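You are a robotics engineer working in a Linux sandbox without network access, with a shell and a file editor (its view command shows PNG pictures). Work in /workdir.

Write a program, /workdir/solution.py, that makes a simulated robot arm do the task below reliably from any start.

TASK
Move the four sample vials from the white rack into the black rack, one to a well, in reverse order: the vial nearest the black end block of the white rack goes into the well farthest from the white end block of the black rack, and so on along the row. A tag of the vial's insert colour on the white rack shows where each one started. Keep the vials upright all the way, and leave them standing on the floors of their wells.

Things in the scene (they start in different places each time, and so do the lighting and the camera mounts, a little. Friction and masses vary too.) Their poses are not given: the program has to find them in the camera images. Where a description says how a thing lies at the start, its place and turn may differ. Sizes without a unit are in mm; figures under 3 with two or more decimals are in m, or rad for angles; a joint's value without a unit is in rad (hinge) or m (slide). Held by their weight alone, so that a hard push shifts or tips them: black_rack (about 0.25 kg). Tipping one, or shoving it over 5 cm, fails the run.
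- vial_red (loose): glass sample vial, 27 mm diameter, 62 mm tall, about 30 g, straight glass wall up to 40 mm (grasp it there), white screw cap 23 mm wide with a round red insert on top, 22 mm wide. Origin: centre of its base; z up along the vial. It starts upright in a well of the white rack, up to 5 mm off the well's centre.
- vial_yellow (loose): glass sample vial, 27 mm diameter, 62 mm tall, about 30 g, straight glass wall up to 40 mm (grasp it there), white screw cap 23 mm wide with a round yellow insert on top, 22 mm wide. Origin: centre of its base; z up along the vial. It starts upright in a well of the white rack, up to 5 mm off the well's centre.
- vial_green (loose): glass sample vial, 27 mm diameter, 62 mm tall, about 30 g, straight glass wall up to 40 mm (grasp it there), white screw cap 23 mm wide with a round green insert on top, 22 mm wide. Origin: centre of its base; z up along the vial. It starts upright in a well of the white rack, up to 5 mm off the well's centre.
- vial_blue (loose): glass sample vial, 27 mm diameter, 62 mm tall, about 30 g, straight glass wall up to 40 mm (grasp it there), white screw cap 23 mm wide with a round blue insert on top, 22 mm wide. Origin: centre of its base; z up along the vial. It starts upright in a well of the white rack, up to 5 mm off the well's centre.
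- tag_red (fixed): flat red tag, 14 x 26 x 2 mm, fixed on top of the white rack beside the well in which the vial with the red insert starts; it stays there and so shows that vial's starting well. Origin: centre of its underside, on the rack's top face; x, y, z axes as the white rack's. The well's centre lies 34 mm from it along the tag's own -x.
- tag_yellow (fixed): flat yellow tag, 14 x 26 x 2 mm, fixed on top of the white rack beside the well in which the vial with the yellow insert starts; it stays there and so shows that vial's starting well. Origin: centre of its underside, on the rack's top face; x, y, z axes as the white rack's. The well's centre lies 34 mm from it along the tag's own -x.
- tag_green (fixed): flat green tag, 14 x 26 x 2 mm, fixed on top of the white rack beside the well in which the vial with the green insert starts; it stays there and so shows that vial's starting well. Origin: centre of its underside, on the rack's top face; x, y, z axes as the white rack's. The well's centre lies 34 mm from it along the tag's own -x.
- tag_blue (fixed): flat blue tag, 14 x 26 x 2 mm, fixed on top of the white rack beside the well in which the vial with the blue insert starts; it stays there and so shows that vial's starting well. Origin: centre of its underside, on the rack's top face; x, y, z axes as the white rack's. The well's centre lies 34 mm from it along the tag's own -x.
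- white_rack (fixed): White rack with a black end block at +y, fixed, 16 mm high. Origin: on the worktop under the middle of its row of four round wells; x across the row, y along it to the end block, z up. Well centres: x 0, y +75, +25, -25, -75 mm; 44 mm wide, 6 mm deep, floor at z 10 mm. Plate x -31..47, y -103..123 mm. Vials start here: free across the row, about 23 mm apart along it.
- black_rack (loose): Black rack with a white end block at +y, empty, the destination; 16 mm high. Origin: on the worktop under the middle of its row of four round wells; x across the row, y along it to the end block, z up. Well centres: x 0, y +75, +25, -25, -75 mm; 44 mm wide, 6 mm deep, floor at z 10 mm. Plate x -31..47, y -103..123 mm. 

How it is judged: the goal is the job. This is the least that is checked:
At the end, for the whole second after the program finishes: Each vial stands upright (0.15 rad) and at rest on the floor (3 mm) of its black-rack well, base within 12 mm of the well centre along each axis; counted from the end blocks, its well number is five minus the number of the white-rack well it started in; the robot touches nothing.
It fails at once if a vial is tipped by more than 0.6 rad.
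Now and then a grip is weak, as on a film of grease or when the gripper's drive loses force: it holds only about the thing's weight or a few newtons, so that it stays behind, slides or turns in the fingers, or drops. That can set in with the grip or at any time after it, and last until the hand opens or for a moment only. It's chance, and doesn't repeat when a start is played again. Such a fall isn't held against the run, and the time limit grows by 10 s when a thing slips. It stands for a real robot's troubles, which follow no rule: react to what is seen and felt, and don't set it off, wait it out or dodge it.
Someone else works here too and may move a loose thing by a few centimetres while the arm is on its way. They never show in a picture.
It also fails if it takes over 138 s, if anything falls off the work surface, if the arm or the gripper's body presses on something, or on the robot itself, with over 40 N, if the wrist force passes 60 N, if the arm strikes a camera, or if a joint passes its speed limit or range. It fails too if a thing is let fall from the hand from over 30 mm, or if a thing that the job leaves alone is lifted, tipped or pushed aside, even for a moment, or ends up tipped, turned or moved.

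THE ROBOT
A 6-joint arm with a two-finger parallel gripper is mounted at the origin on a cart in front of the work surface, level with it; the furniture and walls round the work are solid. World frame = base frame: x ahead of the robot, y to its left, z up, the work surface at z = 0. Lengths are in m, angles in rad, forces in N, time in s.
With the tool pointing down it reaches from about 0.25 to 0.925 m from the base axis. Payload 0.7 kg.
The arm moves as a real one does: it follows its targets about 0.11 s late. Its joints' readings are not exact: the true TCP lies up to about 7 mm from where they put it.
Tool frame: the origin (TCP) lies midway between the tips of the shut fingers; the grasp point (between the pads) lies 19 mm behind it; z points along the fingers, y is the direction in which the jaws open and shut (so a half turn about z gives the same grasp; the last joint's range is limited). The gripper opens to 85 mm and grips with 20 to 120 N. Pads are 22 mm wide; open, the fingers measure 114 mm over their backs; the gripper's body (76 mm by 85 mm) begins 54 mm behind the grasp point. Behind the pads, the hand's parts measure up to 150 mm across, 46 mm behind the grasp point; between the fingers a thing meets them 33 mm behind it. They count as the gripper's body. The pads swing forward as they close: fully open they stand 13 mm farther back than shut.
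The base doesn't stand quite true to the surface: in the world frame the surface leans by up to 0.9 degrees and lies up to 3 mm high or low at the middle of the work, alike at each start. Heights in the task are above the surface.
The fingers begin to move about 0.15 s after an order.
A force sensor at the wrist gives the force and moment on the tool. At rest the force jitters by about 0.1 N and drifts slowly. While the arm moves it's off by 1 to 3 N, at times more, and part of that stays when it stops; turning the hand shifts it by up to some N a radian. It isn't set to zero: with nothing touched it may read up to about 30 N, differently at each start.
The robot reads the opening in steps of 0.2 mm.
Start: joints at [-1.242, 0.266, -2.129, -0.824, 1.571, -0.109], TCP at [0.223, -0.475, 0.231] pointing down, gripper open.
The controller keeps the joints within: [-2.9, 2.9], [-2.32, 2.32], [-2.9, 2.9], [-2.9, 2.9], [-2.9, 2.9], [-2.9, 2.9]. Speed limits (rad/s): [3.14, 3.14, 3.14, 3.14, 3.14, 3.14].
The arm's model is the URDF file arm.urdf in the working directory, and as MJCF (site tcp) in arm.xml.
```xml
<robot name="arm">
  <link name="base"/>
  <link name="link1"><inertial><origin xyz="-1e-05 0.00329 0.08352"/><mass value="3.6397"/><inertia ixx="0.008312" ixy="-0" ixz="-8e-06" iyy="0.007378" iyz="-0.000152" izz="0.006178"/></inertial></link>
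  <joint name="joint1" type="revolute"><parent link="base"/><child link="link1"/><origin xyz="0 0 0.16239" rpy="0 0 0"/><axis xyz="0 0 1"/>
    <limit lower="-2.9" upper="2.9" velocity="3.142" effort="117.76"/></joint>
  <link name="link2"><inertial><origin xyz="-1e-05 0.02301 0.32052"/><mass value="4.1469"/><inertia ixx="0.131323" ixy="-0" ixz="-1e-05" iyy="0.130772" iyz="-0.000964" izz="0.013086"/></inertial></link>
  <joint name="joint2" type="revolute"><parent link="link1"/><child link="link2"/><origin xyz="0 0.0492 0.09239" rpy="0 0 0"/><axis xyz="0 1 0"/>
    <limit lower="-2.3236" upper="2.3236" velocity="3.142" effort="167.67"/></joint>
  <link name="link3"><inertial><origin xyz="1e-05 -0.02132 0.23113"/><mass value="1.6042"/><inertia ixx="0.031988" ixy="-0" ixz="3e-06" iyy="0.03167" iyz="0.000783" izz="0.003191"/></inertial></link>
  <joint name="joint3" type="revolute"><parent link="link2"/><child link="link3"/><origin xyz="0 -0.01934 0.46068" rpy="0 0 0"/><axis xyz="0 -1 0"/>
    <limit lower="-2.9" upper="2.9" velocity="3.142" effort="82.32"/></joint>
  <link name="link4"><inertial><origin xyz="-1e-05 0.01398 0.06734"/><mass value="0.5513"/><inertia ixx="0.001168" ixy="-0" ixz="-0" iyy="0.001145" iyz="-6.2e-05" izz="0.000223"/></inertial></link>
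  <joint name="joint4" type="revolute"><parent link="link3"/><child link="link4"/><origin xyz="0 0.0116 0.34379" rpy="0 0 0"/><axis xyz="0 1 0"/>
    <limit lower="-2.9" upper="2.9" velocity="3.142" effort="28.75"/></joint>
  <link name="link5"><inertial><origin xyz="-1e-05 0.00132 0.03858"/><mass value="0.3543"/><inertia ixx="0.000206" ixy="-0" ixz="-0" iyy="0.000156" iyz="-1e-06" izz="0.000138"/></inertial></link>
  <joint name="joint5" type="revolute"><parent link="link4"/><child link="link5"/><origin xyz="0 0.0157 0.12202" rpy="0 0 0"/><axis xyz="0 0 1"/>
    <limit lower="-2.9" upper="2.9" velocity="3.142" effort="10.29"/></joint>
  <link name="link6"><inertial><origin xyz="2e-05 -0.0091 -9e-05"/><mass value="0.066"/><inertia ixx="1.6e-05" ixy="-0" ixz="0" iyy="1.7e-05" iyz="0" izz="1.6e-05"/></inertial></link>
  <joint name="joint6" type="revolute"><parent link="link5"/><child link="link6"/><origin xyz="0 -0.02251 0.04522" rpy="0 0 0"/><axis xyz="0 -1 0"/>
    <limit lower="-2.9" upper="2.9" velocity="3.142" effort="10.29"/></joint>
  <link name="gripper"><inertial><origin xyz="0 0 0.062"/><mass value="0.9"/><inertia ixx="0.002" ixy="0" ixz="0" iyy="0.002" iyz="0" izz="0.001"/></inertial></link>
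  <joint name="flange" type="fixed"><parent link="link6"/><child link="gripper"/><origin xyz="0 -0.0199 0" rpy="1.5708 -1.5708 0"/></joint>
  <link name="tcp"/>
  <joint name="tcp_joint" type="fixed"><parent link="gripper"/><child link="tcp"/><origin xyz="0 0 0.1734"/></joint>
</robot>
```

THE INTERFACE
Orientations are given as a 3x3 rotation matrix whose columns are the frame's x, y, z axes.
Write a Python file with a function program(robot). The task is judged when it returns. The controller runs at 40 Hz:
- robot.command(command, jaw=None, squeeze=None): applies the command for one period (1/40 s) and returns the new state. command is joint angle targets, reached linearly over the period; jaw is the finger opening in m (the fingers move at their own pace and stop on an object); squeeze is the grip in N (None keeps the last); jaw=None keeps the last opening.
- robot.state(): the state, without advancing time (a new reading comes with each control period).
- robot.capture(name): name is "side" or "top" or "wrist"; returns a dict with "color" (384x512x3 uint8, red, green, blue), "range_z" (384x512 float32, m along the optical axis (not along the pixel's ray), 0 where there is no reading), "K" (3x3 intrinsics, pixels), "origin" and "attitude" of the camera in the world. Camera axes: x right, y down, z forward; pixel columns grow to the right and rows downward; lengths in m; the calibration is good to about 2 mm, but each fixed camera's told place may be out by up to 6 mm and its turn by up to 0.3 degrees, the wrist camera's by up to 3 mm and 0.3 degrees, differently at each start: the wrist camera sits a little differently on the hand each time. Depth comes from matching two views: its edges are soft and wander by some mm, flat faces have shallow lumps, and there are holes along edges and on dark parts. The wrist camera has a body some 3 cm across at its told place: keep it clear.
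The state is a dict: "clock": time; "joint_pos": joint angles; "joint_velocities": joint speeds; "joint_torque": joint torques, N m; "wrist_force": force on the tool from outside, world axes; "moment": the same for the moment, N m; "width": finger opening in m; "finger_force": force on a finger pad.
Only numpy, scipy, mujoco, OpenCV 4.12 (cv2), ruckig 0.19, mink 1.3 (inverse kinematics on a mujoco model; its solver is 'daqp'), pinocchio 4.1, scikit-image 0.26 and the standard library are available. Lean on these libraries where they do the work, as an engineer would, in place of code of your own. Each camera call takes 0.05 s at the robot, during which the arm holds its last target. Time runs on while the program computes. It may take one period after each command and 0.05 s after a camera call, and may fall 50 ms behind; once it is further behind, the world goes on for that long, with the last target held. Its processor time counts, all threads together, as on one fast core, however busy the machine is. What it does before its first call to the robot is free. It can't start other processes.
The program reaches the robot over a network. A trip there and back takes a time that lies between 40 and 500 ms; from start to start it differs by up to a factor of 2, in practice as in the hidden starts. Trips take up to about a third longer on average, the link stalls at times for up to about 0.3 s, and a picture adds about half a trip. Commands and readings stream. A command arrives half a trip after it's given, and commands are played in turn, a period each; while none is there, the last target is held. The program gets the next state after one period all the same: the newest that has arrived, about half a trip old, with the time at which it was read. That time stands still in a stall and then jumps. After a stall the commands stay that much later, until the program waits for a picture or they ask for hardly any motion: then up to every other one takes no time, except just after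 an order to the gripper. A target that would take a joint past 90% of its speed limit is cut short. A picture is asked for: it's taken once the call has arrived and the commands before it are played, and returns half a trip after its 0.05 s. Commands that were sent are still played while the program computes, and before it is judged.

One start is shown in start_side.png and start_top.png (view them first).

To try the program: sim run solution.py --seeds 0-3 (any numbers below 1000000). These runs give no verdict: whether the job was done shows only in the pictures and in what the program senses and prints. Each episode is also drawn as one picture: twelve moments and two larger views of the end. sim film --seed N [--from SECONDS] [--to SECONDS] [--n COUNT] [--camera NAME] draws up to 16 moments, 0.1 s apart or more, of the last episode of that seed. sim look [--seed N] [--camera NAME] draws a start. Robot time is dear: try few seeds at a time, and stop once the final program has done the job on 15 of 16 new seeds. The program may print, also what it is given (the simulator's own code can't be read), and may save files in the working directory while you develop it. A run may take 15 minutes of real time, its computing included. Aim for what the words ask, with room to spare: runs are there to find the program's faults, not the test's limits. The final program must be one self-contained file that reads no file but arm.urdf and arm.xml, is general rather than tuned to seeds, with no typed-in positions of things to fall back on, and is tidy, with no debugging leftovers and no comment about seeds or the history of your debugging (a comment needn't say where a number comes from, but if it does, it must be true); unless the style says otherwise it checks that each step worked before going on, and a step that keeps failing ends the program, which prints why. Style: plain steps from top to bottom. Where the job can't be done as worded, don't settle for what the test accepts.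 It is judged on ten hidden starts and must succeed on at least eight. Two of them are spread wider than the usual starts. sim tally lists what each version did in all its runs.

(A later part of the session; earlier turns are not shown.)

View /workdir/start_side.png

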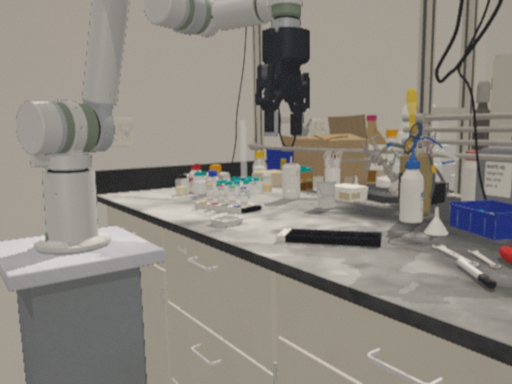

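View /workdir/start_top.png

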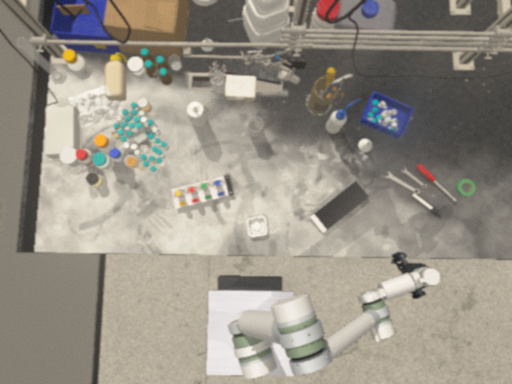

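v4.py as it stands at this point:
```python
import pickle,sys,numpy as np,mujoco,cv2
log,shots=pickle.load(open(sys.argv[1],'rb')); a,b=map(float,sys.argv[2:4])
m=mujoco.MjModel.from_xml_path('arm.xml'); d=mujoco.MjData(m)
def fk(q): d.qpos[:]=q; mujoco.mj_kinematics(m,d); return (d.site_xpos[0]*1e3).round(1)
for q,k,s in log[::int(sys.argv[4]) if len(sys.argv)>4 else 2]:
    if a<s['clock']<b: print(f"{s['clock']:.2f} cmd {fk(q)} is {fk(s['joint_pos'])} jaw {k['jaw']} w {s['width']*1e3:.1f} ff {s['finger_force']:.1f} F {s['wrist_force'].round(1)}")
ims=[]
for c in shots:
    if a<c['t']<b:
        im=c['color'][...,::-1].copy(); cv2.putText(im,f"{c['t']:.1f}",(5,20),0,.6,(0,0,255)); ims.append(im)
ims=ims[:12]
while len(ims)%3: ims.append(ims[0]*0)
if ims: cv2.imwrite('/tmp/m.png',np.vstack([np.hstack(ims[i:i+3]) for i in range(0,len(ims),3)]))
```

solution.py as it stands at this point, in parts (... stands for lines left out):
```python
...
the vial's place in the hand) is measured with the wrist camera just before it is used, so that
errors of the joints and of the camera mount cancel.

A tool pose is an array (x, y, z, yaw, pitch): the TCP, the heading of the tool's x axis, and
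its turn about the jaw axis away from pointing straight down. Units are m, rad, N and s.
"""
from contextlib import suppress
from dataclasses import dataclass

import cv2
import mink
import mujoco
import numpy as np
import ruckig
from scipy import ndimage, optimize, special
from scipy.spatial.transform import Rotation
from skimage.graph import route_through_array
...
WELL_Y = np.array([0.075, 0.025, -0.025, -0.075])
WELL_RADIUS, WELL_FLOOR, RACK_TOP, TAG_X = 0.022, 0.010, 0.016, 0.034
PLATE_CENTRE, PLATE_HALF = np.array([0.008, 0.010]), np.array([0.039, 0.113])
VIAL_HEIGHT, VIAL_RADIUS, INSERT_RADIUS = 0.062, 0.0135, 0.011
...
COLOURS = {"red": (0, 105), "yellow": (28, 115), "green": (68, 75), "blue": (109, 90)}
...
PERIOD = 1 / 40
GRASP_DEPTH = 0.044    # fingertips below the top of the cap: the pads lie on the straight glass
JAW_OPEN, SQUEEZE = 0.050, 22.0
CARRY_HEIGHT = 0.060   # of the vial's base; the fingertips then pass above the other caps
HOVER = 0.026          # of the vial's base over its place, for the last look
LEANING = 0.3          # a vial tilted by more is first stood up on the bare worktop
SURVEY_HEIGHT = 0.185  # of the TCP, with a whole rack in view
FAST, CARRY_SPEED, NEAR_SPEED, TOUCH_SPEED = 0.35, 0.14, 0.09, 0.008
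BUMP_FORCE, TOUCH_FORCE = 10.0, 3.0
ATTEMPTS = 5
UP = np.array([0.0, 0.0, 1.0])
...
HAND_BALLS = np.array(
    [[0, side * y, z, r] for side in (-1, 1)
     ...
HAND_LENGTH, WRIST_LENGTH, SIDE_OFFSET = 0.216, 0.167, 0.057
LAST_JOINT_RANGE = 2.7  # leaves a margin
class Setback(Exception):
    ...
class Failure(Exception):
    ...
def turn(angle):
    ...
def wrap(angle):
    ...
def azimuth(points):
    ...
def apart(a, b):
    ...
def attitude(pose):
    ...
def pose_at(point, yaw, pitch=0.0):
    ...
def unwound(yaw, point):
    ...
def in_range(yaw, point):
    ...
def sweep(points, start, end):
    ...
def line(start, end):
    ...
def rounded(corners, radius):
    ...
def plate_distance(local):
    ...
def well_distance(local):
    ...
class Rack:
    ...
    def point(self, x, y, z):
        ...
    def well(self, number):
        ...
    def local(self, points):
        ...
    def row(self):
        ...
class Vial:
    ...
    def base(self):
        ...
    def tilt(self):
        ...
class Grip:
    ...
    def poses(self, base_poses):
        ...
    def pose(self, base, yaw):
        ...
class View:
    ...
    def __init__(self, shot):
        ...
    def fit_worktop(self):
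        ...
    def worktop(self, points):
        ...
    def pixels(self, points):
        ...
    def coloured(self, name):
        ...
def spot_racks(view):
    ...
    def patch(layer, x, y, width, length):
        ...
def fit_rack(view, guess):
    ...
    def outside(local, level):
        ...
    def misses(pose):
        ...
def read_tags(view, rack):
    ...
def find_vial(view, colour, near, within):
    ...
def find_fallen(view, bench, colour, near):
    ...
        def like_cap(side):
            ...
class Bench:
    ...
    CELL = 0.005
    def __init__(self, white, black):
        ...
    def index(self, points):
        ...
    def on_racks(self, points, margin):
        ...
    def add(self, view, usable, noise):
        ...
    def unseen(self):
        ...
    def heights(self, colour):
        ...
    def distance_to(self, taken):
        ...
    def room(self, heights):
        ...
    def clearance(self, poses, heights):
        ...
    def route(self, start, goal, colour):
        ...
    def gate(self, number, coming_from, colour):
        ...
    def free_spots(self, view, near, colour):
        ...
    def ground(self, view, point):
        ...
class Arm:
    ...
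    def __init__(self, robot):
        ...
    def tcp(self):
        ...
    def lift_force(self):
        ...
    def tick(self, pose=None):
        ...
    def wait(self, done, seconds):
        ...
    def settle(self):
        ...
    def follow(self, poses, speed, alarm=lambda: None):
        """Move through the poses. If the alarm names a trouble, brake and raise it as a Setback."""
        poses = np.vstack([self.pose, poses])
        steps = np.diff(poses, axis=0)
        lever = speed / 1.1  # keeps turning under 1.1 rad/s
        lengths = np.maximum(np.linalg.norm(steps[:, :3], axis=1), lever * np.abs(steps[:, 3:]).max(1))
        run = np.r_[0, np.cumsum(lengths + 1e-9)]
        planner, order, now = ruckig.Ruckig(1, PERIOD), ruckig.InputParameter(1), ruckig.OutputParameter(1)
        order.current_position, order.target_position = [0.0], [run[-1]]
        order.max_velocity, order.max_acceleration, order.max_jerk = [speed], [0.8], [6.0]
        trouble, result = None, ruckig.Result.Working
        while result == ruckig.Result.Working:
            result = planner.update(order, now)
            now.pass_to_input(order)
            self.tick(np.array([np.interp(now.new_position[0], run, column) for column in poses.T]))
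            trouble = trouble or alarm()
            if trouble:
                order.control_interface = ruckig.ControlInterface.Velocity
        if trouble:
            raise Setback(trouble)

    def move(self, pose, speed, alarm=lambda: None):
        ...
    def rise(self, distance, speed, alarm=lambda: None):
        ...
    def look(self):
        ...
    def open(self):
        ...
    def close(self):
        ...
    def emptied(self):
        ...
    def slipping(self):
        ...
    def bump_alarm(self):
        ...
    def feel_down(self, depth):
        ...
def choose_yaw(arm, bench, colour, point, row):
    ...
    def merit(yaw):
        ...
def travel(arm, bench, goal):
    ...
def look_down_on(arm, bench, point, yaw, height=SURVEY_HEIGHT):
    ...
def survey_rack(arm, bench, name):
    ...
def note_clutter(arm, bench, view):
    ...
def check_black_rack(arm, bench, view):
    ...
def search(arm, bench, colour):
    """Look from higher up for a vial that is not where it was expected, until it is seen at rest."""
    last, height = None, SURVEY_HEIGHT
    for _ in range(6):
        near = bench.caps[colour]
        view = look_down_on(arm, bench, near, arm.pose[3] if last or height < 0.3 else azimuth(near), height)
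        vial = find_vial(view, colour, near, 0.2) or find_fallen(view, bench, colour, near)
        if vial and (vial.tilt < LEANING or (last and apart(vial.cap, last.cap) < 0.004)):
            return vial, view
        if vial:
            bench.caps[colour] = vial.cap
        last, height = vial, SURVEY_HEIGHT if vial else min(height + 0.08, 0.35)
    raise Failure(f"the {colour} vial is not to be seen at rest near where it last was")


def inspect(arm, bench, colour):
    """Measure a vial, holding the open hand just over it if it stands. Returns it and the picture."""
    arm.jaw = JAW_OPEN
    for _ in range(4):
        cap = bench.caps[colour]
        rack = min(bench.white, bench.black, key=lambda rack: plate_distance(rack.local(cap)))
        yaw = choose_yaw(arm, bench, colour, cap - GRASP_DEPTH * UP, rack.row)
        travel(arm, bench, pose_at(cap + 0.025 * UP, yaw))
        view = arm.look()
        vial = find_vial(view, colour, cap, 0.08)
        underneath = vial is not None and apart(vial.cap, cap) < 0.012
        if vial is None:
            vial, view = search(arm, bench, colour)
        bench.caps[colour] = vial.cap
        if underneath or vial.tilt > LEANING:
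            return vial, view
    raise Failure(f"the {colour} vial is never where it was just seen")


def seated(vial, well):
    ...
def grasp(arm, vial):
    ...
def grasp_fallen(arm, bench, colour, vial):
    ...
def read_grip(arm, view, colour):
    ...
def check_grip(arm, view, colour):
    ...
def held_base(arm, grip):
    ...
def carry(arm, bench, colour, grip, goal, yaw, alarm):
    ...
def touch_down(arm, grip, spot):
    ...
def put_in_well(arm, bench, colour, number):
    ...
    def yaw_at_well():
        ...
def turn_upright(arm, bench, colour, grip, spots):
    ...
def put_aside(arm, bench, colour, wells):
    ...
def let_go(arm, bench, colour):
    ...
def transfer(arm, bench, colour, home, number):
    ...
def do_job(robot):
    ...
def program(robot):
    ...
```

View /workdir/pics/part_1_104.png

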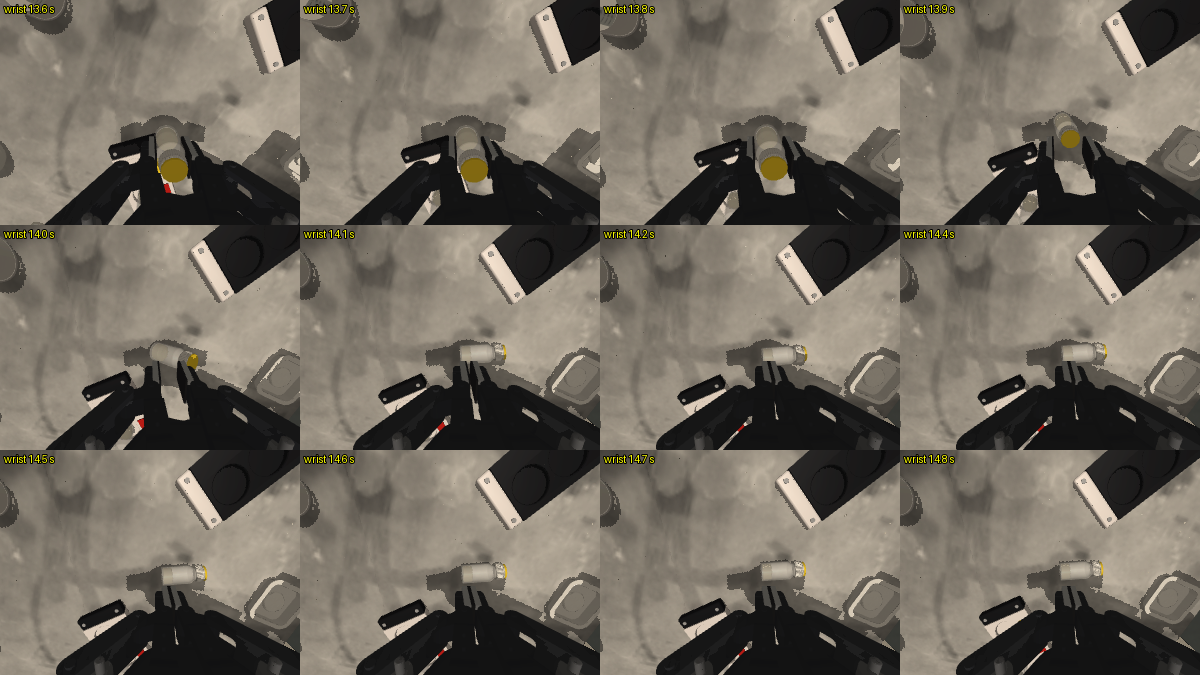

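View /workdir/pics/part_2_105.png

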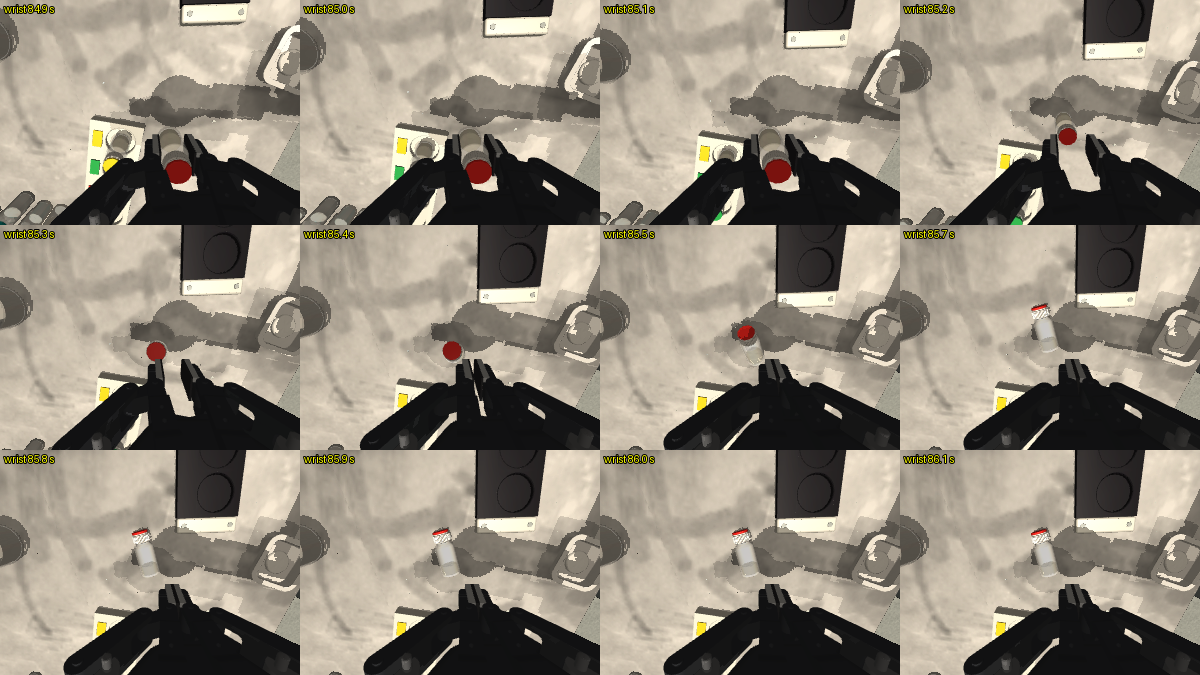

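```bash
cd /workdir; python - <<'E'
import pickle,numpy as np,glob
for f in sorted(glob.glob('d/run_*')):
    try: log,_=pickle.load(open(f,'rb'))
    except Exception: continue
    t0=None;ev=[]
    for q,k,s in log:
        if k['jaw']==0:
            if t0 is None and s['finger_force']>15: t0=s['clock']
            if t0 and s['finger_force']<15: ev.append((s['clock']-t0,s['finger_force'],s['width']))
            tl=s['clock']
        else:
            if ev and ev[-1][2]>.01 and len(ev)>1: e=np.array(ev); print(f,f'grip at {t0:.1f} onset +{e[0,0]:.2f} to +{e[-1,0]:.2f} (open +{tl-t0:.2f}) ff med {np.median(e[:,1]):.1f} min {e[:,1].min():.1f} w {e[:,2].min()*1e3:.1f}')
            t0=None;ev=[]
E
```

```text
d/run_2185506.pkl grip at 39.5 onset +0.24 to +0.68 (open +0.68) ff med 1.0 min 0.5 w 25.2
d/run_2187698.pkl grip at 29.1 onset +7.53 to +7.57 (open +9.82) ff med 6.0 min 3.6 w 26.1
d/run_2187802.pkl grip at 37.1 onset +2.40 to +2.48 (open +6.38) ff med 2.9 min 2.2 w 26.3
d/run_2187939.pkl grip at 46.2 onset +0.26 to +0.71 (open +0.71) ff med 1.6 min 0.4 w 24.8
d/run_2194455.pkl grip at 82.2 onset +0.34 to +0.82 (open +0.82) ff med 1.8 min 0.9 w 22.7
d/run_2194459.pkl grip at 31.5 onset +0.33 to +7.11 (open +7.11) ff med 13.8 min 13.3 w 25.9
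d/run_2196593.pkl grip at 12.2 onset +0.76 to +0.81 (open +4.17) ff med 5.5 min 3.0 w 26.5
d/run_2196639.pkl grip at 41.5 onset +1.39 to +1.47 (open +5.72) ff med 4.3 min 2.7 w 26.5
d/run_2196639.pkl grip at 66.0 onset +4.54 to +4.61 (open +8.62) ff med 5.2 min 4.2 w 26.3
```

```bash
cd /workdir; python - <<'E'
s=open('solution.py').read()
def rep(a,b):
    global s
    assert s.count(a)==1,(s.count(a),a)
    s=s.replace(a,b)
def cut(start,end,new):
    global s
    i=s.index(start); j=s.index(end,i); s=s[:i]+new+s[j:]
rep('''        lever = speed / 1.1  # keeps turning under 1.1 rad/s
''','''        # With the hand slanted, the wrist joints turn much faster than the hand does.
        lever = speed / (0.65 if np.abs(poses[:, 4]).max() > LEANING else 1.1)
''')
cut('''        view = look_down_on(arm, bench, near, arm.pose[3] if''','    raise Failure(f"the {colour} vial is not to be seen','''        view = look_down_on(arm, bench, near, arm.pose[3], height)
        vial = find_vial(view, colour, near, 0.2)
        if vial and vial.tilt < LEANING:
            return vial, view
        vial = find_fallen(view, bench, colour, near) or vial
        if vial is None:
            height = min(height + 0.08, 0.35)
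        elif last and apart(vial.cap, last.cap) < 0.004:
            return vial, view
        else:
            bench.caps[colour], last, height = vial.cap, vial, SURVEY_HEIGHT
''')
cut('''        underneath = vial is not None''','    raise Failure(f"the {colour} vial is never','''        seen_closely = vial is not None and vial.tilt < LEANING
        if not seen_closely:
            vial, view = search(arm, bench, colour)
        bench.caps[colour] = vial.cap
        if vial.tilt >= LEANING or (seen_closely and apart(vial.cap, cap) < 0.012):
            return vial, view
''')
open('solution.py','w').write(s)
E
wc solution.py; awk 'length>112' solution.py; sed -n 335,900p solution.py
```

```text
  964  5068 43410 solution.py
        if stats[label, cv2.CC_STAT_AREA] < 80:
            continue
        blob = labels == label
        face = view.points[blob & core]
        if len(face) < 30:
            continue
        centre = face.mean(0)
        frame = np.linalg.svd(face - centre, full_matrices=False)[2]
        axis = frame[2] * np.sign(frame[2] @ (view.origin - centre))
        rays = view.rays[blob]
        disc = view.origin + rays * ((centre - view.origin) @ axis / (rays @ axis))[:, None]
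        offset, radius = cv2.minEnclosingCircle((1000 * (disc - centre) @ frame[:2].T).astype(np.float32))
        cap = centre + np.array(offset) / 1000 @ frame[:2]
        if abs(radius / 1000 - INSERT_RADIUS) < 0.0025 and apart(cap, near) < within:
            found, within = Vial(cap, axis), apart(cap, near)
    return found


def find_fallen(view, bench, colour, near):
    """A vial lying on its side near a place, where nothing lay before, or None."""
    mask = view.valid & (view.height > 0.020) & (view.height < 0.06) & (apart(view.points, near) < 0.25)
    for other, cap in bench.caps.items():
        if other != colour:
            mask &= apart(view.points, cap) > VIAL_RADIUS + 0.004
    count, labels = cv2.connectedComponents(cv2.morphologyEx(mask.astype(np.uint8), cv2.MORPH_OPEN,
                                                             np.ones((5, 5))))
    tags = (plate_distance(bench.white.local(view.points)) < 0) & (view.height < 0.020)
    insert = view.points[view.coloured(colour) & view.valid & ~tags]
    found, within = None, 0.25
    for label in range(1, count):
        points = view.points[labels == label]
        if len(points) < 100 or np.median(bench.clutter[bench.index(points)]) > 0.015:
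            continue
        mean = points[:, :2].mean(0)
        frame = np.linalg.svd(points[:, :2] - mean, full_matrices=False)[2]
        along, across = frame @ (points[:, :2] - mean).T
        if not (0.045 < np.ptp(along) < 0.07 and 0.014 < np.ptp(across) < 0.034):
            continue
        ridge = np.abs(across) < 0.004
        slope, top = np.polyfit(along[ridge], points[ridge, 2], 1)
        middle = (along.min() + along.max()) / 2
        centre = np.array([*mean + middle * frame[0], top + slope * middle - VIAL_RADIUS])
        axis = np.array([*frame[0], slope]) / np.hypot(1, slope)

        def like_cap(side):
            """The cap end shows the insert's colour and is the narrower one."""
            end = centre + side * axis * VIAL_HEIGHT / 2
            return ((apart(insert, end) < 0.014).sum()
                    - 5000 * across[side * (along - middle) > 0.012].std())

        axis *= max(-1, 1, key=like_cap)
        if apart(centre, near) < within:
            found, within = Vial(centre + axis * VIAL_HEIGHT / 2, axis), apart(centre, near)
    return found


class Bench:
    """What is known of the worktop: the racks, the vials' caps and a height map of the rest."""

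    CELL = 0.005

    def __init__(self, white, black):
        self.white, self.black, self.caps = white, black, {}
        self.cells = np.moveaxis(np.mgrid[0.2:0.95:self.CELL, -0.7:0.7:self.CELL], 0, -1)
        self.clutter = np.full(self.cells.shape[:2], np.nan)

    def index(self, points):
        index = np.rint((points[..., :2] - self.cells[0, 0]) / self.CELL).astype(int)
        return tuple(np.clip(index, 0, np.array(self.clutter.shape) - 1).T)

    def on_racks(self, points, margin):
        return np.minimum(*(plate_distance(rack.local(points))
                            for rack in (self.white, self.black))) < margin

    def add(self, view, usable, noise):
        """Enter the usable pixels of a picture; what is lower than the noise is bare worktop."""
        height = cv2.medianBlur(np.where(view.valid, view.height, 0).astype(np.float32), 5)
        usable = usable & view.valid & (height > -0.03) & (np.abs(view.height - height) < 0.015)
        points, height = view.points[usable], height[usable]
        height[(height < noise) | self.on_racks(points, 0.012)] = 0
        np.fmax.at(self.clutter, self.index(points), height)

    def unseen(self):
        """Cells beyond the worktop's edge, or hidden behind something."""
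        return ndimage.binary_opening(np.isnan(self.clutter), np.ones((5, 5)))

    def heights(self, colour):
        """Height map of everything but one vial."""
        heights = np.nan_to_num(self.clutter)
        heights[self.on_racks(self.cells, 0)] = RACK_TOP
        for other, cap in self.caps.items():
            if other != colour:
                heights[apart(self.cells, cap) < VIAL_RADIUS + 0.002] = WELL_FLOOR + VIAL_HEIGHT
        return heights

    def distance_to(self, taken):
        return ndimage.distance_transform_edt(~taken) * self.CELL

    def room(self, heights):
        """Distance from what a carried vial could hit; tall things are in the hand's way sooner."""
        return np.minimum(self.distance_to(heights > 0.035), self.distance_to(heights > 0.10) - 0.06)

    def clearance(self, poses, heights):
        """The least gap between hand or wrist, at any of the poses, and the things around.

        It is -1 if a pose would take the wrist to the end of its range, or too close to the base.
        """
        axes = attitude(poses).transpose(0, 2, 1)
        wrist = poses[:, :3] - HAND_LENGTH * axes[:, 2]
        heading = azimuth(wrist) - np.arcsin(SIDE_OFFSET / np.hypot(*wrist.T[:2]))
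        link = np.cross(axes[:, 2], np.column_stack([-np.sin(heading), np.cos(heading), 0 * heading]))
        link /= np.linalg.norm(link, axis=1, keepdims=True)
        joint4 = wrist - WRIST_LENGTH * link
        if ((link * axes[:, 0]).sum(1).min() < np.cos(LAST_JOINT_RANGE) or link[:, 2].max() > 0.52
                or np.hypot(*joint4.T[:2]).min() < 0.13):
            return -1.0
        balls = np.concatenate([poses[:, None, :3] + HAND_BALLS[:, :3] @ axes,
                                np.stack([(wrist + joint4) / 2, joint4], 1)], 1)
        balls, radii = balls.reshape(-1, 1, 3), np.tile([*HAND_BALLS[:, 3], 0.04, 0.05], len(poses))
        low, high = balls.min(0)[0] - 0.07, balls.max(0)[0] + 0.07
        near = (heights > max(0.025, low[2])) & ((self.cells > low[:2]) & (self.cells < high[:2])).all(2)
        gaps = np.hypot(apart(balls, self.cells[near]), np.maximum(balls[..., 2] - heights[near], 0))
        return (np.minimum(gaps.min(1, initial=1.0), balls[:, 0, 2]) - radii).min()

    def route(self, start, goal, colour):
        """A way for a carried vial: round what is tall, and over bare worktop where it can."""
        heights = self.heights(colour)
        cost = (1.0 + 3 * (self.distance_to(heights > 0) < 0.025)
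                + 6 * np.maximum(1 - self.distance_to(self.unseen()) / 0.08, 0)
                + 150 * np.maximum(1 - self.room(heights) / 0.06, 0) ** 2)
        steps = np.array(route_through_array(cost, self.index(start), self.index(goal))[0])
        flat = np.vstack([start[:2], self.cells[tuple(steps[1:-1].T)], goal[:2]])
        return rounded(np.column_stack([flat, np.linspace(start[2], goal[2], len(flat))]), 0.012)

    def gate(self, number, coming_from, colour):
        """A place on the worktop beside a well of the black rack, with the rack in view from it."""
        room = np.minimum(self.room(self.heights(colour)), self.distance_to(self.unseen()) + 0.01)
        return max((self.black.point(side, WELL_Y[number], 0) for side in (-0.065, 0.075)),
                   key=lambda gate: 20 * min(room[self.index(gate)], 0.05) - apart(gate, coming_from))

    def free_spots(self, view, near, colour):
        """Places on the worktop with room to stand a vial and grasp it again, nearest first."""
        heights = self.heights(colour)
        spots = self.cells[(self.distance_to(heights > 0) > 0.03) & (self.room(heights) > 0.05)
                           & (self.distance_to(self.unseen()) > 0.05)]
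        spots = spots[apart(spots, near).argsort()]
        return np.column_stack([spots, view.worktop(spots)])

    def ground(self, view, point):
        """Height of the worktop, rack or well floor under a point."""
        in_well = min(well_distance(rack.local(point)) for rack in (self.white, self.black)) < 0
        return view.worktop(point) + (WELL_FLOOR if in_well else RACK_TOP * self.on_racks(point, 0))


# ---------------------------------------------------------------- moving

class Arm:
    """Streams smooth tool paths to the robot and keeps its latest readings."""

    def __init__(self, robot):
        self.robot = robot
        model = mujoco.MjModel.from_xml_path("arm.xml")
        self.target, self.sensed = mink.Configuration(model), mink.Configuration(model)
        self.task = mink.FrameTask("tcp", "site", position_cost=1.0, orientation_cost=0.3)
        self.limits = [mink.ConfigurationLimit(model, min_distance_from_limits=0.04)]
        self.jaw = None
        self.state = robot.state()
        self.target.update(self.state["joint_pos"])
        x_axis = self.target.data.site_xmat[0].reshape(3, 3)[:, 0]
        self.pose = pose_at(self.tcp(), azimuth(x_axis))

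    def tcp(self):
        """Where the joint readings put the TCP."""
        self.sensed.update(self.state["joint_pos"])
        return self.sensed.data.site_xpos[0].copy()

    def lift_force(self):
        return self.state["wrist_force"][2]

    def tick(self, pose=None):
        """Command one period, at a pose close to the last one or at the same."""
        if pose is not None:
            self.task.set_target(mink.SE3.from_rotation_and_translation(
                mink.SO3.from_matrix(attitude(pose)), pose[:3]))
            for _ in range(2):
                step = mink.solve_ik(self.target, [self.task], 1.0, "daqp", 1e-8, limits=self.limits)
                self.target.integrate_inplace(step, 1.0)
            if np.linalg.norm(self.task.compute_error(self.target)) > 0.02:
                raise Failure(f"the arm cannot reach {pose.round(3)}")
            self.pose = pose
        self.state = self.robot.command(self.target.q, jaw=self.jaw, squeeze=SQUEEZE)

    def wait(self, done, seconds):
        for _ in range(round(seconds / PERIOD)):
            self.tick()
            if done():
                return True
        return False

    def settle(self):
        """Wait until the arm has caught up with its target."""
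        self.wait(lambda: np.linalg.norm(self.tcp() - self.pose[:3]) < 0.0015
                  and np.abs(self.state["joint_velocities"]).max() < 0.015, 1.5)

    def follow(self, poses, speed, alarm=lambda: None):
        """Move through the poses. If the alarm names a trouble, brake and raise it as a Setback."""
        poses = np.vstack([self.pose, poses])
        steps = np.diff(poses, axis=0)
        # With the hand slanted, the wrist joints turn much faster than the hand does.
        lever = speed / (0.65 if np.abs(poses[:, 4]).max() > LEANING else 1.1)
        lengths = np.maximum(np.linalg.norm(steps[:, :3], axis=1), lever * np.abs(steps[:, 3:]).max(1))
        run = np.r_[0, np.cumsum(lengths + 1e-9)]
        planner, order, now = ruckig.Ruckig(1, PERIOD), ruckig.InputParameter(1), ruckig.OutputParameter(1)
        order.current_position, order.target_position = [0.0], [run[-1]]
        order.max_velocity, order.max_acceleration, order.max_jerk = [speed], [0.8], [6.0]
        trouble, result = None, ruckig.Result.Working
        while result == ruckig.Result.Working:
            result = planner.update(order, now)
            now.pass_to_input(order)
            self.tick(np.array([np.interp(now.new_position[0], run, column) for column in poses.T]))
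            trouble = trouble or alarm()
            if trouble:
                order.control_interface = ruckig.ControlInterface.Velocity
        if trouble:
            raise Setback(trouble)

    def move(self, pose, speed, alarm=lambda: None):
        self.follow(line(self.pose, pose), speed, alarm)

    def rise(self, distance, speed, alarm=lambda: None):
        self.move(self.pose + [0, 0, distance, 0, 0], speed, alarm)

    def look(self):
        self.settle()
        return View(self.robot.capture("wrist"))

    def open(self):
        self.jaw = JAW_OPEN
        if not self.wait(lambda: self.state["width"] > JAW_OPEN - 0.005, 2.5):
            raise Failure("the gripper does not open")

    def close(self):
        self.settle()
        self.jaw = 0.0
        if not self.wait(lambda: self.state["width"] < 2 * VIAL_RADIUS + 0.002, 2.0):
            raise Setback("the fingers closed on something too wide")
        if not self.wait(lambda: not self.slipping(), 0.3):
            raise Setback(self.slipping())

    def emptied(self):
        return "the vial has left the hand" if self.state["width"] < 0.018 else None

    def slipping(self):
        if self.state["width"] < 2 * VIAL_RADIUS - 0.003:
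            return "the glass has left the fingers"
        if self.state["finger_force"] < SQUEEZE / 2:
            return "the grip is weak"
        return None

    def bump_alarm(self):
        """An alarm for the hand meeting something from above, from now on."""
        rest = self.lift_force()
        return lambda: "the hand met something" if self.lift_force() - rest > BUMP_FORCE else None

    def feel_down(self, depth):
        """Sink slowly until something carries load, or by the depth; True on contact."""
        self.settle()
        rest, lowest = self.lift_force(), self.pose[2] - depth
        for _ in range(round((depth / TOUCH_SPEED + 1.5) / PERIOD)):
            lead = self.tcp()[2] - self.pose[2]
            if self.lift_force() - rest > TOUCH_FORCE:
                self.tick(self.pose + [0, 0, np.clip(lead, 0, 0.001), 0, 0])
                return True
            if self.pose[2] <= lowest and lead < 0.0003:
                break
            # Never run far ahead of the readings: they stand still when the link stalls.
            sinking = lead < 0.0025 and self.pose[2] > lowest
            self.tick(self.pose - [0, 0, sinking * TOUCH_SPEED * PERIOD, 0, 0])
        return False


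def choose_yaw(arm, bench, colour, point, row):
    """A heading that leaves the hand room at a point: jaws across the row, and little turning."""
    heights = bench.heights(colour)

    def merit(yaw):
        return (min(bench.clearance(pose_at(point, yaw)[None], heights), 0.012)
                - 0.01 * abs(np.sin(yaw - row)) - 0.0003 * abs(yaw - arm.pose[3]))

    return max(unwound(row + np.radians(np.arange(0, 360, 15)), point), key=merit)


def travel(arm, bench, goal):
    """Bring the hand to a pose, in the lowest arch that clears whatever stands between."""
    if apart(arm.pose, goal) < 0.03 and np.abs(arm.pose[3:] - goal[3:]).max() < 0.3:
        arm.move(goal, FAST)
        return
    heights, best = bench.heights(None), -np.inf
    for level in (0.13, 0.2, 0.3):
        corners = [arm.pose[:3], [*arm.pose[:2], max(level, arm.pose[2])],
                   [*goal[:2], max(level, goal[2])], goal[:3]]
        arch = sweep(rounded(corners, 0.025), arm.pose, goal)
        gap = bench.clearance(arch[::10], heights)
        if gap > best + 0.002:
            best, path = gap, arch
        if gap > 0.01:
            break
    arm.follow(path, FAST)


def look_down_on(arm, bench, point, yaw, height=SURVEY_HEIGHT):
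    """Take a picture with the point in the middle of the part that the fingers leave free."""
    tcp = np.array([*point[:2] - turn(yaw) @ [0.04, 0.01], height])
    travel(arm, bench, pose_at(tcp, in_range(yaw, tcp)))
    return arm.look()


# ---------------------------------------------------------------- steps

def survey_rack(arm, bench, name):
    """Look at a whole rack from above and note where it is. Returns the picture."""
    for attempt in range(3):
        guess = getattr(bench, name)
        middle = guess.point(*PLATE_CENTRE, WELL_FLOOR + VIAL_HEIGHT + 0.02)
        yaw = choose_yaw(arm, bench, None, middle, guess.row)
        view = look_down_on(arm, bench, middle, yaw, SURVEY_HEIGHT + 0.04 * attempt)
        rack = fit_rack(view, guess)
        if rack is not None:
            setattr(bench, name, rack)
            return view
    raise Failure(f"the {name} rack is not where the overhead camera saw it")


def note_clutter(arm, bench, view):
    rows = np.arange(len(view.valid))[:, None]
    bench.add(view, rows < view.pixels(arm.pose[:3])[1] - 20, noise=0.007)


def check_black_rack(arm, bench, view):
    """Bring the black rack's pose up to date, from this picture or else from a fuller one."""
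    before, rack = bench.black, fit_rack(view, bench.black)
    if rack is None:
        pose = arm.pose
        arm.rise(0.08, NEAR_SPEED)
        view = survey_rack(arm, bench, "black")
        travel(arm, bench, pose + [0, 0, 0.08, 0, 0])
        if apart(bench.black.origin, before.origin) < 0.008:
            arm.move(pose, NEAR_SPEED)
    else:
        bench.black = rack
    for colour, cap in bench.caps.items():
        if plate_distance(before.local(cap)) < 0:
            bench.caps[colour] = bench.black.point(*before.local(cap), cap[2] - before.origin[2])


def search(arm, bench, colour):
    """Look from higher up for a vial that is not where it was expected, until it is seen at rest."""
    last, height = None, SURVEY_HEIGHT
    for _ in range(6):
        near = bench.caps[colour]
        view = look_down_on(arm, bench, near, arm.pose[3], height)
        vial = find_vial(view, colour, near, 0.2)
        if vial and vial.tilt < LEANING:
            return vial, view
        vial = find_fallen(view, bench, colour, near) or vial
        if vial is None:
            height = min(height + 0.08, 0.35)
        elif last and apart(vial.cap, last.cap) < 0.004:
            return vial, view
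        else:
            bench.caps[colour], last, height = vial.cap, vial, SURVEY_HEIGHT
    raise Failure(f"the {colour} vial is not to be seen at rest near where it last was")


def inspect(arm, bench, colour):
    """Measure a vial, holding the open hand just over it if it stands. Returns it and the picture."""
    arm.jaw = JAW_OPEN
    for _ in range(4):
        cap = bench.caps[colour]
        rack = min(bench.white, bench.black, key=lambda rack: plate_distance(rack.local(cap)))
        yaw = choose_yaw(arm, bench, colour, cap - GRASP_DEPTH * UP, rack.row)
        travel(arm, bench, pose_at(cap + 0.025 * UP, yaw))
        view = arm.look()
        vial = find_vial(view, colour, cap, 0.08)
        seen_closely = vial is not None and vial.tilt < LEANING
        if not seen_closely:
            vial, view = search(arm, bench, colour)
        bench.caps[colour] = vial.cap
        if vial.tilt >= LEANING or (seen_closely and apart(vial.cap, cap) < 0.012):
            return vial, view
    raise Failure(f"the {colour} vial is never where it was just seen")


def seated(vial, well):
    return apart(vial.base, well) < 0.0095 and abs(vial.base[2] - well[2]) < 0.0025 and vial.tilt < 0.13


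def grasp(arm, vial):
    """Sink round a standing vial and close on its glass."""
    glass = vial.cap - 0.034 * vial.axis
    arm.move(pose_at([*glass[:2], arm.pose[2] - 0.01], arm.pose[3]), NEAR_SPEED)
    arm.move(pose_at([*glass[:2], vial.cap[2] - GRASP_DEPTH], arm.pose[3]), NEAR_SPEED, arm.bump_alarm())
    arm.close()


def grasp_fallen(arm, bench, colour, vial):
    """Take a lying or leaning vial with the hand slanted towards its cap, and lift it clear."""
    tcp = vial.cap - GRASP_DEPTH * vial.axis - 0.0015 * UP
    heights = bench.heights(colour)
    options = [pose_at(tcp, unwound(azimuth(vial.axis) + askew, tcp), -min(vial.tilt, slant))
               for askew in (0, -0.15, 0.15, -0.3, 0.3, -0.45, 0.45) for slant in (0.78, 0.52)]
    pose = max(options, key=lambda pose: min(bench.clearance(pose[None] + [0, 0, 0.015, 0, 0], heights), 0.012))
    if bench.clearance(pose[None] + [0, 0, 0.015, 0, 0], heights) < 0.003:
        raise Failure(f"the {colour} vial has fallen over where the hand has no room to take it")
    travel(arm, bench, pose + [0, 0, 0.1, 0, 0])
    arm.move(pose + [0, 0, 0.02, 0, 0], NEAR_SPEED)
    arm.feel_down(0.02)
    arm.close()
    arm.rise(0.06, NEAR_SPEED, arm.emptied)


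def read_grip(arm, view, colour):
    """How the vial sits in the hand, or None if it is not there."""
    vial = find_vial(view, colour, arm.pose, 0.07)
    if vial is None or arm.emptied() or arm.state["width"] > 0.035:
        return None
    to_tool = attitude(arm.pose).T
    cap, axis = to_tool @ (vial.cap - arm.pose[:3]), to_tool @ vial.axis
    if cap[2] > 0.003:
        return None
    pitch = np.arctan2(axis[0], -axis[2])
    pitch *= abs(pitch) > 0.05  # less than this is noise
    return Grip(cap + VIAL_HEIGHT * np.array([-np.sin(pitch), 0, np.cos(pitch)]), pitch)


def check_grip(arm, view, colour):
    """The grip, provided that it is good enough to go on to a well with."""
    grip = read_grip(arm, view, colour)
    if grip is None:
        raise Setback("the vial is not in the hand")
    if abs(grip.pitch) > LEANING:
        raise Setback("the vial has turned in the fingers")
    return grip


def held_base(arm, grip):
    return arm.pose[:3] + attitude(arm.pose) @ grip.base


def carry(arm, bench, colour, grip, goal, yaw, alarm):
    """Carry the vial, upright and at an even height, to over a point of the worktop."""
    base, level = held_base(arm, grip), goal[2] + CARRY_HEIGHT
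    if base[2] < level - 0.012 or abs(arm.pose[4] - grip.pitch) > 0.02:
        arm.move(grip.pose([*base[:2], max(level, base[2])], arm.pose[3]), NEAR_SPEED, alarm)
    base = held_base(arm, grip)
    points = bench.route(base, goal + CARRY_HEIGHT * UP, colour)
    poses = sweep(points, pose_at(base, *arm.pose[3:]), pose_at(goal, in_range(yaw, goal), grip.pitch))
    arm.follow(grip.poses(poses), CARRY_SPEED, alarm)


def touch_down(arm, grip, spot):
    """From just over a spot, stand the vial on it."""
    arm.move(grip.pose(spot + 0.009 * UP, arm.pose[3]), NEAR_SPEED)
    arm.move(grip.pose(spot + 0.004 * UP, arm.pose[3]), 0.02, arm.bump_alarm())
    arm.feel_down(0.007)


def put_in_well(arm, bench, colour, number):
    """Carry the held vial to its well, looking at the rack again on the way, and stand it there."""
    def yaw_at_well():
        tcp = bench.black.well(number) + (VIAL_HEIGHT - GRASP_DEPTH) * UP
        return choose_yaw(arm, bench, colour, tcp, bench.black.row)

    grip = check_grip(arm, arm.look(), colour)
    for _ in range(3):
        carry(arm, bench, colour, grip, bench.gate(number, arm.pose, colour), yaw_at_well(), arm.slipping)
        view = arm.look()
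        grip = check_grip(arm, view, colour)
        check_black_rack(arm, bench, view)

        well, yaw = bench.black.well(number), yaw_at_well()
        carry(arm, bench, colour, grip, well - WELL_FLOOR * UP, yaw, arm.slipping)
        arm.move(grip.pose(well + HOVER * UP, yaw), NEAR_SPEED, arm.slipping)
        view = arm.look()
        grip = check_grip(arm, view, colour)
        check_black_rack(arm, bench, view)

        if apart(bench.black.well(number), well) < 0.008:
            touch_down(arm, grip, bench.black.well(number))
            return
    raise Setback("the black rack keeps moving")


def turn_upright(arm, bench, colour, grip, spots):
    """Swing a vial held aslant upright, over one of the spots with room for the hand. Returns it."""
    heights, best = bench.heights(colour), -np.inf
    raised = np.array([*arm.pose[:2], max(arm.pose[2], 0.11), *arm.pose[3:]])
    for spot in spots:
        twists = sorted((-2.1, -1.6, -1.2, 1.2, 1.6, 2.1), key=lambda t: abs(azimuth(spot) + t - raised[3]))
        for twist in twists:
            over, down = (grip.pose(spot + z * UP, azimuth(spot) + twist) for z in (0.09, 0.01))
            gap = bench.clearance(np.vstack([line(raised, over)[4::4], down]), heights)
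            if gap > best:
                best, choice = gap, (spot, over)
            if best > 0.01:
                break
        if best > 0.01:
            break
    if best < 0:
        raise Failure(f"there is no room to stand the {colour} vial up")
    arm.move(raised, NEAR_SPEED, arm.emptied)
    arm.move(choice[1], CARRY_SPEED, arm.emptied)
    return choice[0]


def put_aside(arm, bench, colour, wells):
    """Stand a badly held vial at the nearest safe place, unless it stands already or is gone."""
    view = arm.look()
    grip = read_grip(arm, view, colour)
    if grip is None:
        if not arm.slipping():  # held, but its insert does not show
            arm.feel_down(arm.pose[2] - bench.ground(view, arm.pose) - 0.01)
        return
    base = held_base(arm, grip)
    if base[2] < bench.ground(view, base) + 0.003 and abs(grip.pitch - arm.pose[4]) < LEANING:
        return
    spots = bench.free_spots(view, base, colour)
    if abs(grip.pitch) > LEANING:
        spot = turn_upright(arm, bench, colour, grip, spots[:1500:100])
    else:
        spot = min(spots[0], *wells, key=lambda spot: apart(spot, base))
        if apart(spot, base) > 0.008:
            carry(arm, bench, colour, grip, np.array([*spot[:2], view.worktop(spot)]), arm.pose[3], arm.emptied)
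    arm.move(grip.pose(spot + HOVER * UP, arm.pose[3]), NEAR_SPEED, arm.emptied)
    grip = read_grip(arm, arm.look(), colour) or grip
    if not arm.emptied():
        touch_down(arm, grip, spot)


def let_go(arm, bench, colour):
    """Open the hand, note where the vial should now be, and back away along the fingers."""
    if not arm.emptied():
        arm.open()
    bench.caps[colour] = np.array([*arm.pose[:2], WELL_FLOOR + VIAL_HEIGHT])
    back = max(0.1 - arm.pose[2], 0.02) * attitude(arm.pose)[:, 2]
    arm.move(arm.pose - [*back, 0, 0], 0.15)


def transfer(arm, bench, colour, home, number):
    """Get one vial from wherever it is into its well of the black rack."""
    for attempt in range(ATTEMPTS + 1):
        vial, view = inspect(arm, bench, colour)
        if plate_distance(bench.black.local(vial.cap)) < 0.03:
            check_black_rack(arm, bench, view)
        if seated(vial, bench.black.well(number)):
            return
        if attempt == ATTEMPTS:
            raise Failure(f"the {colour} vial is not in its well after {ATTEMPTS} tries")
        wells = [bench.white.well(home), bench.black.well(number)]
        try:
            if vial.tilt > LEANING:
                print(f"{arm.state['clock']:.1f} s, {colour} vial: it has fallen over; standing it up")
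                grasp_fallen(arm, bench, colour, vial)
                put_aside(arm, bench, colour, wells)
            else:
                grasp(arm, vial)
```

```bash
cd /workdir; python - <<'E'
s=open('solution.py').read()
def rep(a,b):
    global s
    assert s.count(a)==1,(s.count(a),a)
    s=s.replace(a,b)
def cut(start,end,new):
    global s
    i=s.index(start); j=s.index(end,i); s=s[:i]+new+s[j:]
rep('''        return View(self.robot.capture("wrist"))''','''        shot = self.robot.capture("wrist")
        self.state = self.robot.state()
        return View(shot)''')
rep('''        if not arm.slipping():  # held, but its insert does not show''','''        if arm.state["finger_force"] > SQUEEZE / 2 and not arm.emptied():  # held, but hidden''')
rep('''        view = survey_rack(arm, bench, "black")
        travel(''','''        survey_rack(arm, bench, "black")
        travel(''')
rep('''carries load, or by the depth; True on contact."""''','''carries load, but no farther than the depth."""''')
rep('''                return True
            if self.pose[2] <= lowest and lead < 0.0003:
                break
''','''                return
            if self.pose[2] <= lowest and lead < 0.0003:
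                return
''')
rep('''sinking * TOUCH_SPEED * PERIOD, 0, 0])
        return False
''','''sinking * TOUCH_SPEED * PERIOD, 0, 0])
''')
rep("    return max(unwound(row + np.radians(np.arange(0, 360, 15)), point), key=merit)","    return max(in_range(unwound(row + np.radians(np.arange(0, 360, 15)), point), point), key=merit)")
rep('''    pose = max(options, key=lambda pose: min(bench.clearance(pose[None] + [0, 0, 0.015, 0, 0], heights), 0.012))
    if bench.clearance(pose[None] + [0, 0, 0.015, 0, 0], heights) < 0.003:
        raise Failure(f"the {colour} vial has fallen over where the hand has no room to take it")
''','''    # The fingertips are meant to come close to the worktop, so room is judged a little above.
    gaps = [min(bench.clearance(pose[None] + [0, 0, 0.015, 0, 0], heights), 0.012) for pose in options]
    if max(gaps) < 0.003:
        raise Failure(f"the {colour} vial has fallen over where the hand has no room to take it")
    pose = options[np.argmax(gaps)]
''')
cut('''    for spot in spots:
        twists''','''    if best < 0:''','''    twists = sorted((-2.1, -1.6, -1.2, 1.2, 1.6, 2.1), key=lambda t: abs(azimuth(raised) + t - raised[3]))
    for spot, twist in product(spots, twists):
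        over, down = (grip.pose(spot + z * UP, azimuth(spot) + twist) for z in (0.09, 0.01))
        gap = bench.clearance(np.vstack([line(raised, over)[4::4], down]), heights)
        if gap > best:
            best, best_spot, best_pose = gap, spot, over
        if gap > 0.01:
            break
''')
rep('''    arm.move(choice[1], CARRY_SPEED, arm.emptied)
    return choice[0]''','''    arm.move(best_pose, CARRY_SPEED, arm.emptied)
    return best_spot''')
rep('''    """Swing a vial held aslant upright, over one of the spots with room for the hand. Returns it."""''','''    """Swing a vial held aslant upright, over a spot with room for the hand. Returns that spot."""''')
rep("from dataclasses import dataclass\n","from dataclasses import dataclass\nfrom itertools import product\n")
rep("            if vial.tilt > LEANING:\n                print","            if vial.tilt >= LEANING:\n                print")
rep('''            carry(arm, bench, colour, grip, np.array([*spot[:2], view.worktop(spot)]), arm.pose[3], arm.emptied)''','''            below = np.array([*spot[:2], view.worktop(spot)])
            carry(arm, bench, colour, grip, below, arm.pose[3], arm.emptied)''')
open('solution.py','w').write(s)
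E
python -m pyflakes solution.py 2>&1 | head; sim run solution.py --seeds 200-203
```

```text
seed 200: ran (72.94 s, 3.53 s of it while the program computed)
  peaks (forces smoothed over 0.04 s; joint_speed as a share of its limit): {'wrist_N': 7.97, 'joint_speed': 0.52}
  printed:
    56.5 s, blue vial: the grip is weak; trying again
    Done. Black rack from its end block: blue, yellow, red, green
seed 201: ran (72.32 s, 3.48 s of it while the program computed)
  peaks (forces smoothed over 0.04 s; joint_speed as a share of its limit): {'wrist_N': 10.65, 'joint_speed': 0.56}
  printed:
    Done. Black rack from its end block: blue, yellow, green, red
seed 202: ran (84.02 s, 3.38 s of it while the program computed)
  peaks (forces smoothed over 0.04 s; joint_speed as a share of its limit): {'wrist_N': 13.17, 'joint_speed': 0.52}
  printed:
    12.3 s, green vial: the grip is weak; trying again
    Done. Black rack from its end block: red, blue, yellow, green
seed 203: ran (88.7 s, 3.82 s of it while the program computed)
  peaks (forces smoothed over 0.04 s; joint_speed as a share of its limit): {'wrist_N': 16.89, 'joint_speed': 0.54}; upsets: ['black_rack was moved 23 mm at 14.4 s']
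  printed:
    28.0 s, blue vial: the grip is weak; trying again
    35.5 s, blue vial: the grip is weak; trying again
    Done. Black rack from its end block: yellow, green, blue, red
seed 200 drawn, picture: /workdir/pics/film_26_200.png
seed 201 drawn, picture: /workdir/pics/film_26_201.png
seed 202 drawn, picture: /workdir/pics/film_26_202.png
seed 203 drawn, picture: /workdir/pics/film_26_203.png
4 run
```

```bash
cd /workdir; cat > ends.py <<'E'
import cv2,numpy as np,sys,glob
I=[]
for s in sys.argv[1:]:
    im=cv2.imread(sorted(glob.glob(f'pics/film_*_{s}.png'))[-1]); w=im[675:,:600]; t=im[675:,600:]
    x=np.hstack([w[:330,150:480],cv2.resize(t[100:300,100:500],(660,330),interpolation=cv2.INTER_CUBIC)]); cv2.putText(x,s,(5,25),0,.8,(0,0,255),2); I.append(x)
cv2.imwrite('/tmp/m.png',np.vstack([np.hstack(I[i:i+2]) for i in range(0,len(I),2)]))
E
python ends.py 200 201 202 203
```

View /tmp/m.png

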